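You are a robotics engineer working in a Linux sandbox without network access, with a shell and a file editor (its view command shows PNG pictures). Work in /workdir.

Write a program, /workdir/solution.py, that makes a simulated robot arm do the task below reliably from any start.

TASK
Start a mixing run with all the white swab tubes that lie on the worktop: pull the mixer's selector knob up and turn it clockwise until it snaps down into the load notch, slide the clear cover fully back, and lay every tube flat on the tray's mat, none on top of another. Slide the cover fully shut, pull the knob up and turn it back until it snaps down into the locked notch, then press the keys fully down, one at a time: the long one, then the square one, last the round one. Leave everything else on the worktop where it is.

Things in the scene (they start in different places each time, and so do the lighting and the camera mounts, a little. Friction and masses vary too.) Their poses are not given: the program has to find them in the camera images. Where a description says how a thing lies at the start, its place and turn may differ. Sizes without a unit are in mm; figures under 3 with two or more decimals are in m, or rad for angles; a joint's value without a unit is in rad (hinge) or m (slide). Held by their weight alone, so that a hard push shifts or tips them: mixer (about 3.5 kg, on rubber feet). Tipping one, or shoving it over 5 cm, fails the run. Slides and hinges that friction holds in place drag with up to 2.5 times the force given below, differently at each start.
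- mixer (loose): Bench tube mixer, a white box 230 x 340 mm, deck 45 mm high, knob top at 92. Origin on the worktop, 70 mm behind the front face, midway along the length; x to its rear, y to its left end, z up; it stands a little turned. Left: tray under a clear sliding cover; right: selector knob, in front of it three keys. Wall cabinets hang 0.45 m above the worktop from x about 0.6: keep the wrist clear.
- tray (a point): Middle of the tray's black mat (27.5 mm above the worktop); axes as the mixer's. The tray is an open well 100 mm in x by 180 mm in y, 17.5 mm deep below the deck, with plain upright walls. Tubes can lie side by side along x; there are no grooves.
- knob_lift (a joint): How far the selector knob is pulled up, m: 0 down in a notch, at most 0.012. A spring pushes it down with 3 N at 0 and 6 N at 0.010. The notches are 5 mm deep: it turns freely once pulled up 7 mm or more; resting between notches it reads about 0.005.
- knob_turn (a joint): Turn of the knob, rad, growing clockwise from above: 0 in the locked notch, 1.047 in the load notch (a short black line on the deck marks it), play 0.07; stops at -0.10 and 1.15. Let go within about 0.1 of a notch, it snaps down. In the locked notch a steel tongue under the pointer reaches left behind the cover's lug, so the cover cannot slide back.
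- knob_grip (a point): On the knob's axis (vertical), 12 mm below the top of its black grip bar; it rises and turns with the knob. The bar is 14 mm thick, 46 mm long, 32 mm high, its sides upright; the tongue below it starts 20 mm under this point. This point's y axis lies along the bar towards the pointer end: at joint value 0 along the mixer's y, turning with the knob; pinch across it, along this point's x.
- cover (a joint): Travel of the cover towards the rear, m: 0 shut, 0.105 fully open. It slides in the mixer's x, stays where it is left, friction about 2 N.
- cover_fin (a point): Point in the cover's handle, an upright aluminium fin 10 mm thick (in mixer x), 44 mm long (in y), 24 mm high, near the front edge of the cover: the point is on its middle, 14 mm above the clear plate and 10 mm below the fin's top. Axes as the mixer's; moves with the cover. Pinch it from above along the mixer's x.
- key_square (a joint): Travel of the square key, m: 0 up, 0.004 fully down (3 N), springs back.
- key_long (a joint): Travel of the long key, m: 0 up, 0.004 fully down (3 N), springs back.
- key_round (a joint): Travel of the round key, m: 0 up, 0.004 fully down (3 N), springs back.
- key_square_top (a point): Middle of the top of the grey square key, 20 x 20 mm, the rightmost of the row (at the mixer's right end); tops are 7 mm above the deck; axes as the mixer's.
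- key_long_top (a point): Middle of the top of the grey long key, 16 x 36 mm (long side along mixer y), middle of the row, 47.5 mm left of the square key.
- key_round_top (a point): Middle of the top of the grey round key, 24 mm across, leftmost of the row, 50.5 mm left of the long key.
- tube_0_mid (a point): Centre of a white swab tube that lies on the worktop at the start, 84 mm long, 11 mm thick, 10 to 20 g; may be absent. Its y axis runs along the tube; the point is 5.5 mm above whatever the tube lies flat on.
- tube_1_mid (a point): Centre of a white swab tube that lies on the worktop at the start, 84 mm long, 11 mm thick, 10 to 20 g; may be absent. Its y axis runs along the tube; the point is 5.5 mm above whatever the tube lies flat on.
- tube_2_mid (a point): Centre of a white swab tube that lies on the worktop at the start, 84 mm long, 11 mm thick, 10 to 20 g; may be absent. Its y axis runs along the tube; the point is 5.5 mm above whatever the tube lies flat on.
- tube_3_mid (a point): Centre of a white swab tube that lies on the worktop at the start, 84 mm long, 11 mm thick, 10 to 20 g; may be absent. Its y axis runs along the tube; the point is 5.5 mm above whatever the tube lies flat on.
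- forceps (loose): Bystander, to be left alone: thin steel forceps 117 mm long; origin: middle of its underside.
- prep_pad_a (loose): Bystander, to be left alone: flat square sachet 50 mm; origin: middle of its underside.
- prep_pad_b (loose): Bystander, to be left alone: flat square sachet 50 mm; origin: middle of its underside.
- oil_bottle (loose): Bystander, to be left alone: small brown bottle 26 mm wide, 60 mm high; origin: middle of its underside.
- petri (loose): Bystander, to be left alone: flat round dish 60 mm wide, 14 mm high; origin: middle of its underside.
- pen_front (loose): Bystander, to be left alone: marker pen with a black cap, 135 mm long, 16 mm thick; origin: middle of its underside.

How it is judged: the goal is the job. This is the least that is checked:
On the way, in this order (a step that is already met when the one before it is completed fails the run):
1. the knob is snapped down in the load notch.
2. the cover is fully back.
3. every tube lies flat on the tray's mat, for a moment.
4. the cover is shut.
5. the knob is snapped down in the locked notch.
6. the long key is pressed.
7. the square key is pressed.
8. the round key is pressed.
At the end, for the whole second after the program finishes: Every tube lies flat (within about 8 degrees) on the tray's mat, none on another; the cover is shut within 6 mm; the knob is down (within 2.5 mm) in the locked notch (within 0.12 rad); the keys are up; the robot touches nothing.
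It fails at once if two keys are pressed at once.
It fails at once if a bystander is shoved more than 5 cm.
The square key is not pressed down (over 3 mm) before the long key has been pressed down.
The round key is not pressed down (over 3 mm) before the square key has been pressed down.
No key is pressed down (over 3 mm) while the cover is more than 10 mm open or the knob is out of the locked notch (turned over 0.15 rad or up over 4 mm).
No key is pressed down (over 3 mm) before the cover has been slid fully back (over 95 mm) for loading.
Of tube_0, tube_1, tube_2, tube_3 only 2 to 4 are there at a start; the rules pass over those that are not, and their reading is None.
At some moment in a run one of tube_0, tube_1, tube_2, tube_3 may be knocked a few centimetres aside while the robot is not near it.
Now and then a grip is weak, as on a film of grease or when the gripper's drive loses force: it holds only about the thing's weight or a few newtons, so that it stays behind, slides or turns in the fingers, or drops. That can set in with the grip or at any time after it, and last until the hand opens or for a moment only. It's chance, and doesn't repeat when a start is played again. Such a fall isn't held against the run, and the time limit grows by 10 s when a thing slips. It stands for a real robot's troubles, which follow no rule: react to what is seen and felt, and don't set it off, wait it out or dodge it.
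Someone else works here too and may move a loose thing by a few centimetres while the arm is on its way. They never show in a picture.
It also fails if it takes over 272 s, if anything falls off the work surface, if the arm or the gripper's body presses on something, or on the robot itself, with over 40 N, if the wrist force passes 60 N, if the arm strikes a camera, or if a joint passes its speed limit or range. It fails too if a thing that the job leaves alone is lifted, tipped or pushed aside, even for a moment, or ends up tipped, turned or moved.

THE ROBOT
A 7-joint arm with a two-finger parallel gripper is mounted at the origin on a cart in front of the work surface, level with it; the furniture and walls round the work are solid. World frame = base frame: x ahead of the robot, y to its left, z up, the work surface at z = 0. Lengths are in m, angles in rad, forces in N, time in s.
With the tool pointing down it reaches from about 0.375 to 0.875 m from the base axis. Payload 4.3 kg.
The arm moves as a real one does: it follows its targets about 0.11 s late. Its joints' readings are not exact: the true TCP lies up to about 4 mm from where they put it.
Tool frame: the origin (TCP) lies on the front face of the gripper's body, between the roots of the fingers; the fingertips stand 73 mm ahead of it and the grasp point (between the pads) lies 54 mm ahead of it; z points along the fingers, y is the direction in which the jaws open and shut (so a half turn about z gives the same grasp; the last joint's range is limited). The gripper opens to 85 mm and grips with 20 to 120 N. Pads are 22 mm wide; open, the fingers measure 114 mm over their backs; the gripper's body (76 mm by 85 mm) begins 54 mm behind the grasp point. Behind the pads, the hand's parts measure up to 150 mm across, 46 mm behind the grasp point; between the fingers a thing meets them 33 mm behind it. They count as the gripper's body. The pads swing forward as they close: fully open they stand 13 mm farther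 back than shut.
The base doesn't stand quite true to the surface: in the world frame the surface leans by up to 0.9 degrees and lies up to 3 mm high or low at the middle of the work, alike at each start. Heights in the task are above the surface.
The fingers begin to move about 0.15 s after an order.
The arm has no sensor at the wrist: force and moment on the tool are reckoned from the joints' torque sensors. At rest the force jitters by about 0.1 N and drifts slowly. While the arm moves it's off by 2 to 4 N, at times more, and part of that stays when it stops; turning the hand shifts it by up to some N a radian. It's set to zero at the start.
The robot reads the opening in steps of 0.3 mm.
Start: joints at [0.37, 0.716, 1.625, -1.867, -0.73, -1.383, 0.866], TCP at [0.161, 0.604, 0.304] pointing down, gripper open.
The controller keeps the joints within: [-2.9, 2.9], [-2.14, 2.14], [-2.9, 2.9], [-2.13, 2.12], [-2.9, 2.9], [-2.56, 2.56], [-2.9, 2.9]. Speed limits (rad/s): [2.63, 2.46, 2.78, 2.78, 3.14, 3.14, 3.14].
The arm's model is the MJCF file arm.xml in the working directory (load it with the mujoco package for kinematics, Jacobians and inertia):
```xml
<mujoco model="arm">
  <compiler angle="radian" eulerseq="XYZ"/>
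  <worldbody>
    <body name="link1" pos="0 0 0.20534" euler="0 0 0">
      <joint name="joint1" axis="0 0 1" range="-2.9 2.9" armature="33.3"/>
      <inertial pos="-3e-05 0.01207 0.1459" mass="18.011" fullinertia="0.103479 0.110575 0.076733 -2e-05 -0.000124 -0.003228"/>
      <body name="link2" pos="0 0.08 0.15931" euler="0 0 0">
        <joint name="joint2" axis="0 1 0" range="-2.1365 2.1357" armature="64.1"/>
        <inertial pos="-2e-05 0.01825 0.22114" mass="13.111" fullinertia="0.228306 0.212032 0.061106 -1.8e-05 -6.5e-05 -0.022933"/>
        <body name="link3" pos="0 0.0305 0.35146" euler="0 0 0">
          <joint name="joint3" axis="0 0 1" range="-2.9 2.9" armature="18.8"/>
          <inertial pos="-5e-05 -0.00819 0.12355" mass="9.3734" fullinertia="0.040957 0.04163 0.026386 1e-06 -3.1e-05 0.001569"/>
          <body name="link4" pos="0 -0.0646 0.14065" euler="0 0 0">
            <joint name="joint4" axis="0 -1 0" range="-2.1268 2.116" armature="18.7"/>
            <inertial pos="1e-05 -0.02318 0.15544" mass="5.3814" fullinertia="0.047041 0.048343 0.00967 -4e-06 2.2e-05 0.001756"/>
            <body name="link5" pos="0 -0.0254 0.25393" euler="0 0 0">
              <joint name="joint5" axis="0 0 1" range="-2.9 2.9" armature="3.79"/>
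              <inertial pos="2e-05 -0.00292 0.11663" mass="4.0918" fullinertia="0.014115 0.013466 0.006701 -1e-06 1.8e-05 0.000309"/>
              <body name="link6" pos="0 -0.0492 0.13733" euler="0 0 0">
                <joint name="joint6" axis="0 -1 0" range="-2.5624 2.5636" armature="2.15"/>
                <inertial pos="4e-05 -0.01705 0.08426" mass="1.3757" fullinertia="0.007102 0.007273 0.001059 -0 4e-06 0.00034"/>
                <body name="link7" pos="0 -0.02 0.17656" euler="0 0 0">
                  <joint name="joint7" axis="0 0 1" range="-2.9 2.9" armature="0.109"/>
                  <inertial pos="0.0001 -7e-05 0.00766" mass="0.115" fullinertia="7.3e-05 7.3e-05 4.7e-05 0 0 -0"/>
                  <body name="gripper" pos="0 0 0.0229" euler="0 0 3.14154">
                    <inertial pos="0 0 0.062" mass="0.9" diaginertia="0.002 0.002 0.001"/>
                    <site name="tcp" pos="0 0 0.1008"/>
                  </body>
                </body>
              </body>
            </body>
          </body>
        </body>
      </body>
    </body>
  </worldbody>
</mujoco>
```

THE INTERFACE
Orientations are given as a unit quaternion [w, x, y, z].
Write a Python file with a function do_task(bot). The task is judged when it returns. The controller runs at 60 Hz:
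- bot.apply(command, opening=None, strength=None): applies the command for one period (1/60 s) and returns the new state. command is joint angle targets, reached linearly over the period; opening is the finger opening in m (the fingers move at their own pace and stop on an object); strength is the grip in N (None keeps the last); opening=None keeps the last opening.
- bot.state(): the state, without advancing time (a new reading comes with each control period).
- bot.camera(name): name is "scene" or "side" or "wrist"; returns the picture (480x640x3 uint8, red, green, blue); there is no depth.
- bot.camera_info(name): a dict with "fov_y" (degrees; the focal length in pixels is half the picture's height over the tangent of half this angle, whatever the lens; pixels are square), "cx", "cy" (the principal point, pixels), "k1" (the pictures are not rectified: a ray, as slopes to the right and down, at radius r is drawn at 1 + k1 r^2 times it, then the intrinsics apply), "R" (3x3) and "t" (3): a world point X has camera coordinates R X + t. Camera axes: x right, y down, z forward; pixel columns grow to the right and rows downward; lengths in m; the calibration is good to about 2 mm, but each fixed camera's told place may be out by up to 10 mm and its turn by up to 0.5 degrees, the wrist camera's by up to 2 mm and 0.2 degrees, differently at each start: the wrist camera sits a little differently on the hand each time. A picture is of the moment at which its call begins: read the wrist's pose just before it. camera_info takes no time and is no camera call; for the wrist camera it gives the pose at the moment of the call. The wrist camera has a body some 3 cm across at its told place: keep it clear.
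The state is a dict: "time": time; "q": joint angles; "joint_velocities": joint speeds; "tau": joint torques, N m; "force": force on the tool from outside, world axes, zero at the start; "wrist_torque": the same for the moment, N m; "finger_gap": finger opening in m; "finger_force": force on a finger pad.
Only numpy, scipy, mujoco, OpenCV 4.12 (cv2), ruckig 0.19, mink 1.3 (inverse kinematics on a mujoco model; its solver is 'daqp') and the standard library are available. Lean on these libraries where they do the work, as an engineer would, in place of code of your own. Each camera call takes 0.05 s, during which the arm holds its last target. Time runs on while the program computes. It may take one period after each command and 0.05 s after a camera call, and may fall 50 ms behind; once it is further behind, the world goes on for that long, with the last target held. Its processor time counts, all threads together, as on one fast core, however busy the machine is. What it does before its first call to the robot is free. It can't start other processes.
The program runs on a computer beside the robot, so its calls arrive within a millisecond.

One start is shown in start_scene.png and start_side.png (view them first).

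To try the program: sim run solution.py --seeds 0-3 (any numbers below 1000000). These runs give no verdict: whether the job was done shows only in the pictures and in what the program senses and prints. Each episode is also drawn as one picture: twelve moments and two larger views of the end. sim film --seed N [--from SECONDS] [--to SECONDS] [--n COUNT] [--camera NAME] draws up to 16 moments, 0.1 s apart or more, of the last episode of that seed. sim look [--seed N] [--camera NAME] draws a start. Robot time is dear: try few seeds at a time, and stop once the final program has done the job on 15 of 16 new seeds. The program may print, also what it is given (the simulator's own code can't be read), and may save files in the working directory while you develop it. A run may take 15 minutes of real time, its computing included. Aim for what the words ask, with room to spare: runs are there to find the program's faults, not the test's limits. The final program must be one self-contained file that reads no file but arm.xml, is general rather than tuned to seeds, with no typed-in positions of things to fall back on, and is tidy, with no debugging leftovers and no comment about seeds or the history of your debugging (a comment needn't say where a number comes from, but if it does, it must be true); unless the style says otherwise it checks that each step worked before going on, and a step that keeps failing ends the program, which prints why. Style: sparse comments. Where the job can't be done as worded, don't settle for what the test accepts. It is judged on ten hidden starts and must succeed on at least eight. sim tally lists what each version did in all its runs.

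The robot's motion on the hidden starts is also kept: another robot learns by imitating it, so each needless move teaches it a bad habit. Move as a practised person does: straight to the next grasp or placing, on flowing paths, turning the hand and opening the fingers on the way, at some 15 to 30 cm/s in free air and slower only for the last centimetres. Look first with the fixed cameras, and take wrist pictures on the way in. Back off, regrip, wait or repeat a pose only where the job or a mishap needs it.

View /workdir/start_scene.png

View /workdir/start_side.png

```bash
cd /workdir; ls -la; sim --help; nproc; python -V; cat arm.xml | head -5
```

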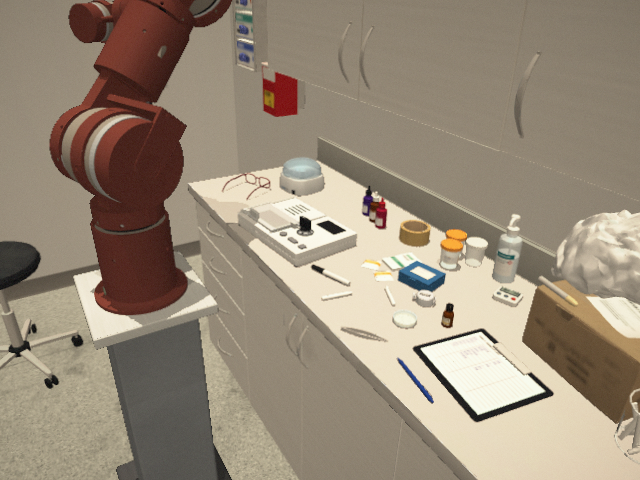

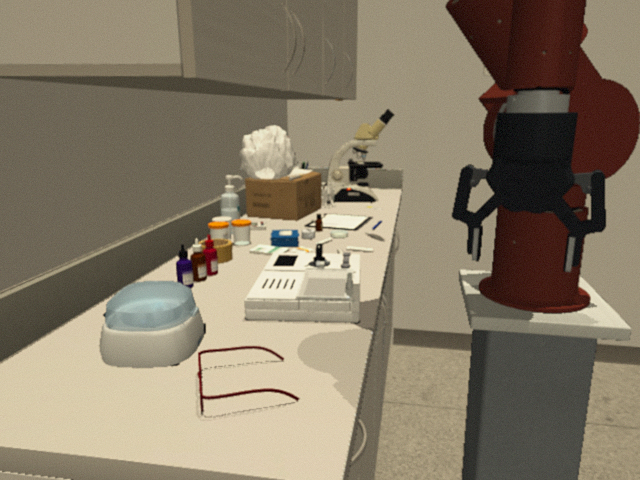

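```text
total 1004
drwxr-xr-x  3 agent agent   4096 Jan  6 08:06 .
drwxr-xr-x 23 root  root    4096 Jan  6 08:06 ..
-rw-r--r--  1 agent agent   2430 Jan  1  1970 arm.xml
drwxr-xr-x  2 agent agent   4096 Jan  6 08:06 pics
-rw-r--r--  1 agent agent 483941 Jan  1  1970 start_scene.png
-rw-r--r--  1 agent agent 523294 Jan  1  1970 start_side.png
usage: sim [-h] {run,look,film,tally} ...

positional arguments:
  {run,look,film,tally}

options:
  -h, --help            show this help message and exit
4
Python 3.13.15
<mujoco model="arm">
  <compiler angle="radian" eulerseq="XYZ"/>
  <worldbody>
    <body name="link1" pos="0 0 0.20534" euler="0 0 0">
      <joint name="joint1" axis="0 0 1" range="-2.9 2.9" armature="33.3"/>
```

```bash
cd /workdir; sim run --help; sim look --help; sim film --help; sim tally --help; ls pics; pip list 2>/dev/null
```

```bash
cd /workdir; for s in 0 1 2 3; do sim look --seed $s; done; sim look --seed 0 --camera wrist; ls pics
```

```text
usage: sim run [-h] [--seeds SEEDS] [--film] program

positional arguments:
  program

options:
  -h, --help     show this help message and exit
  --seeds SEEDS
  --film
usage: sim look [-h] [--seed SEED] [--camera CAMERA]

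options:
  -h, --help       show this help message and exit
  --seed SEED
  --camera CAMERA
usage: sim film [-h] [--seed SEED] [--from START] [--to STOP] [--n N]
                [--camera CAMERA]

options:
  -h, --help       show this help message and exit
  --seed SEED
  --from START
  --to STOP
  --n N
  --camera CAMERA
usage: sim tally [-h] [program]

positional arguments:
  program

options:
  -h, --help  show this help message and exit
```

```text
picture: /workdir/pics/look_1.png
picture: /workdir/pics/look_2.png
picture: /workdir/pics/look_3.png
picture: /workdir/pics/look_4.png
picture: /workdir/pics/look_5.png
look_1.png
look_2.png
look_3.png
look_4.png
look_5.png
```

View /workdir/pics/look_1.png

View /workdir/pics/look_2.png

View /workdir/pics/look_3.png

View /workdir/pics/look_5.png

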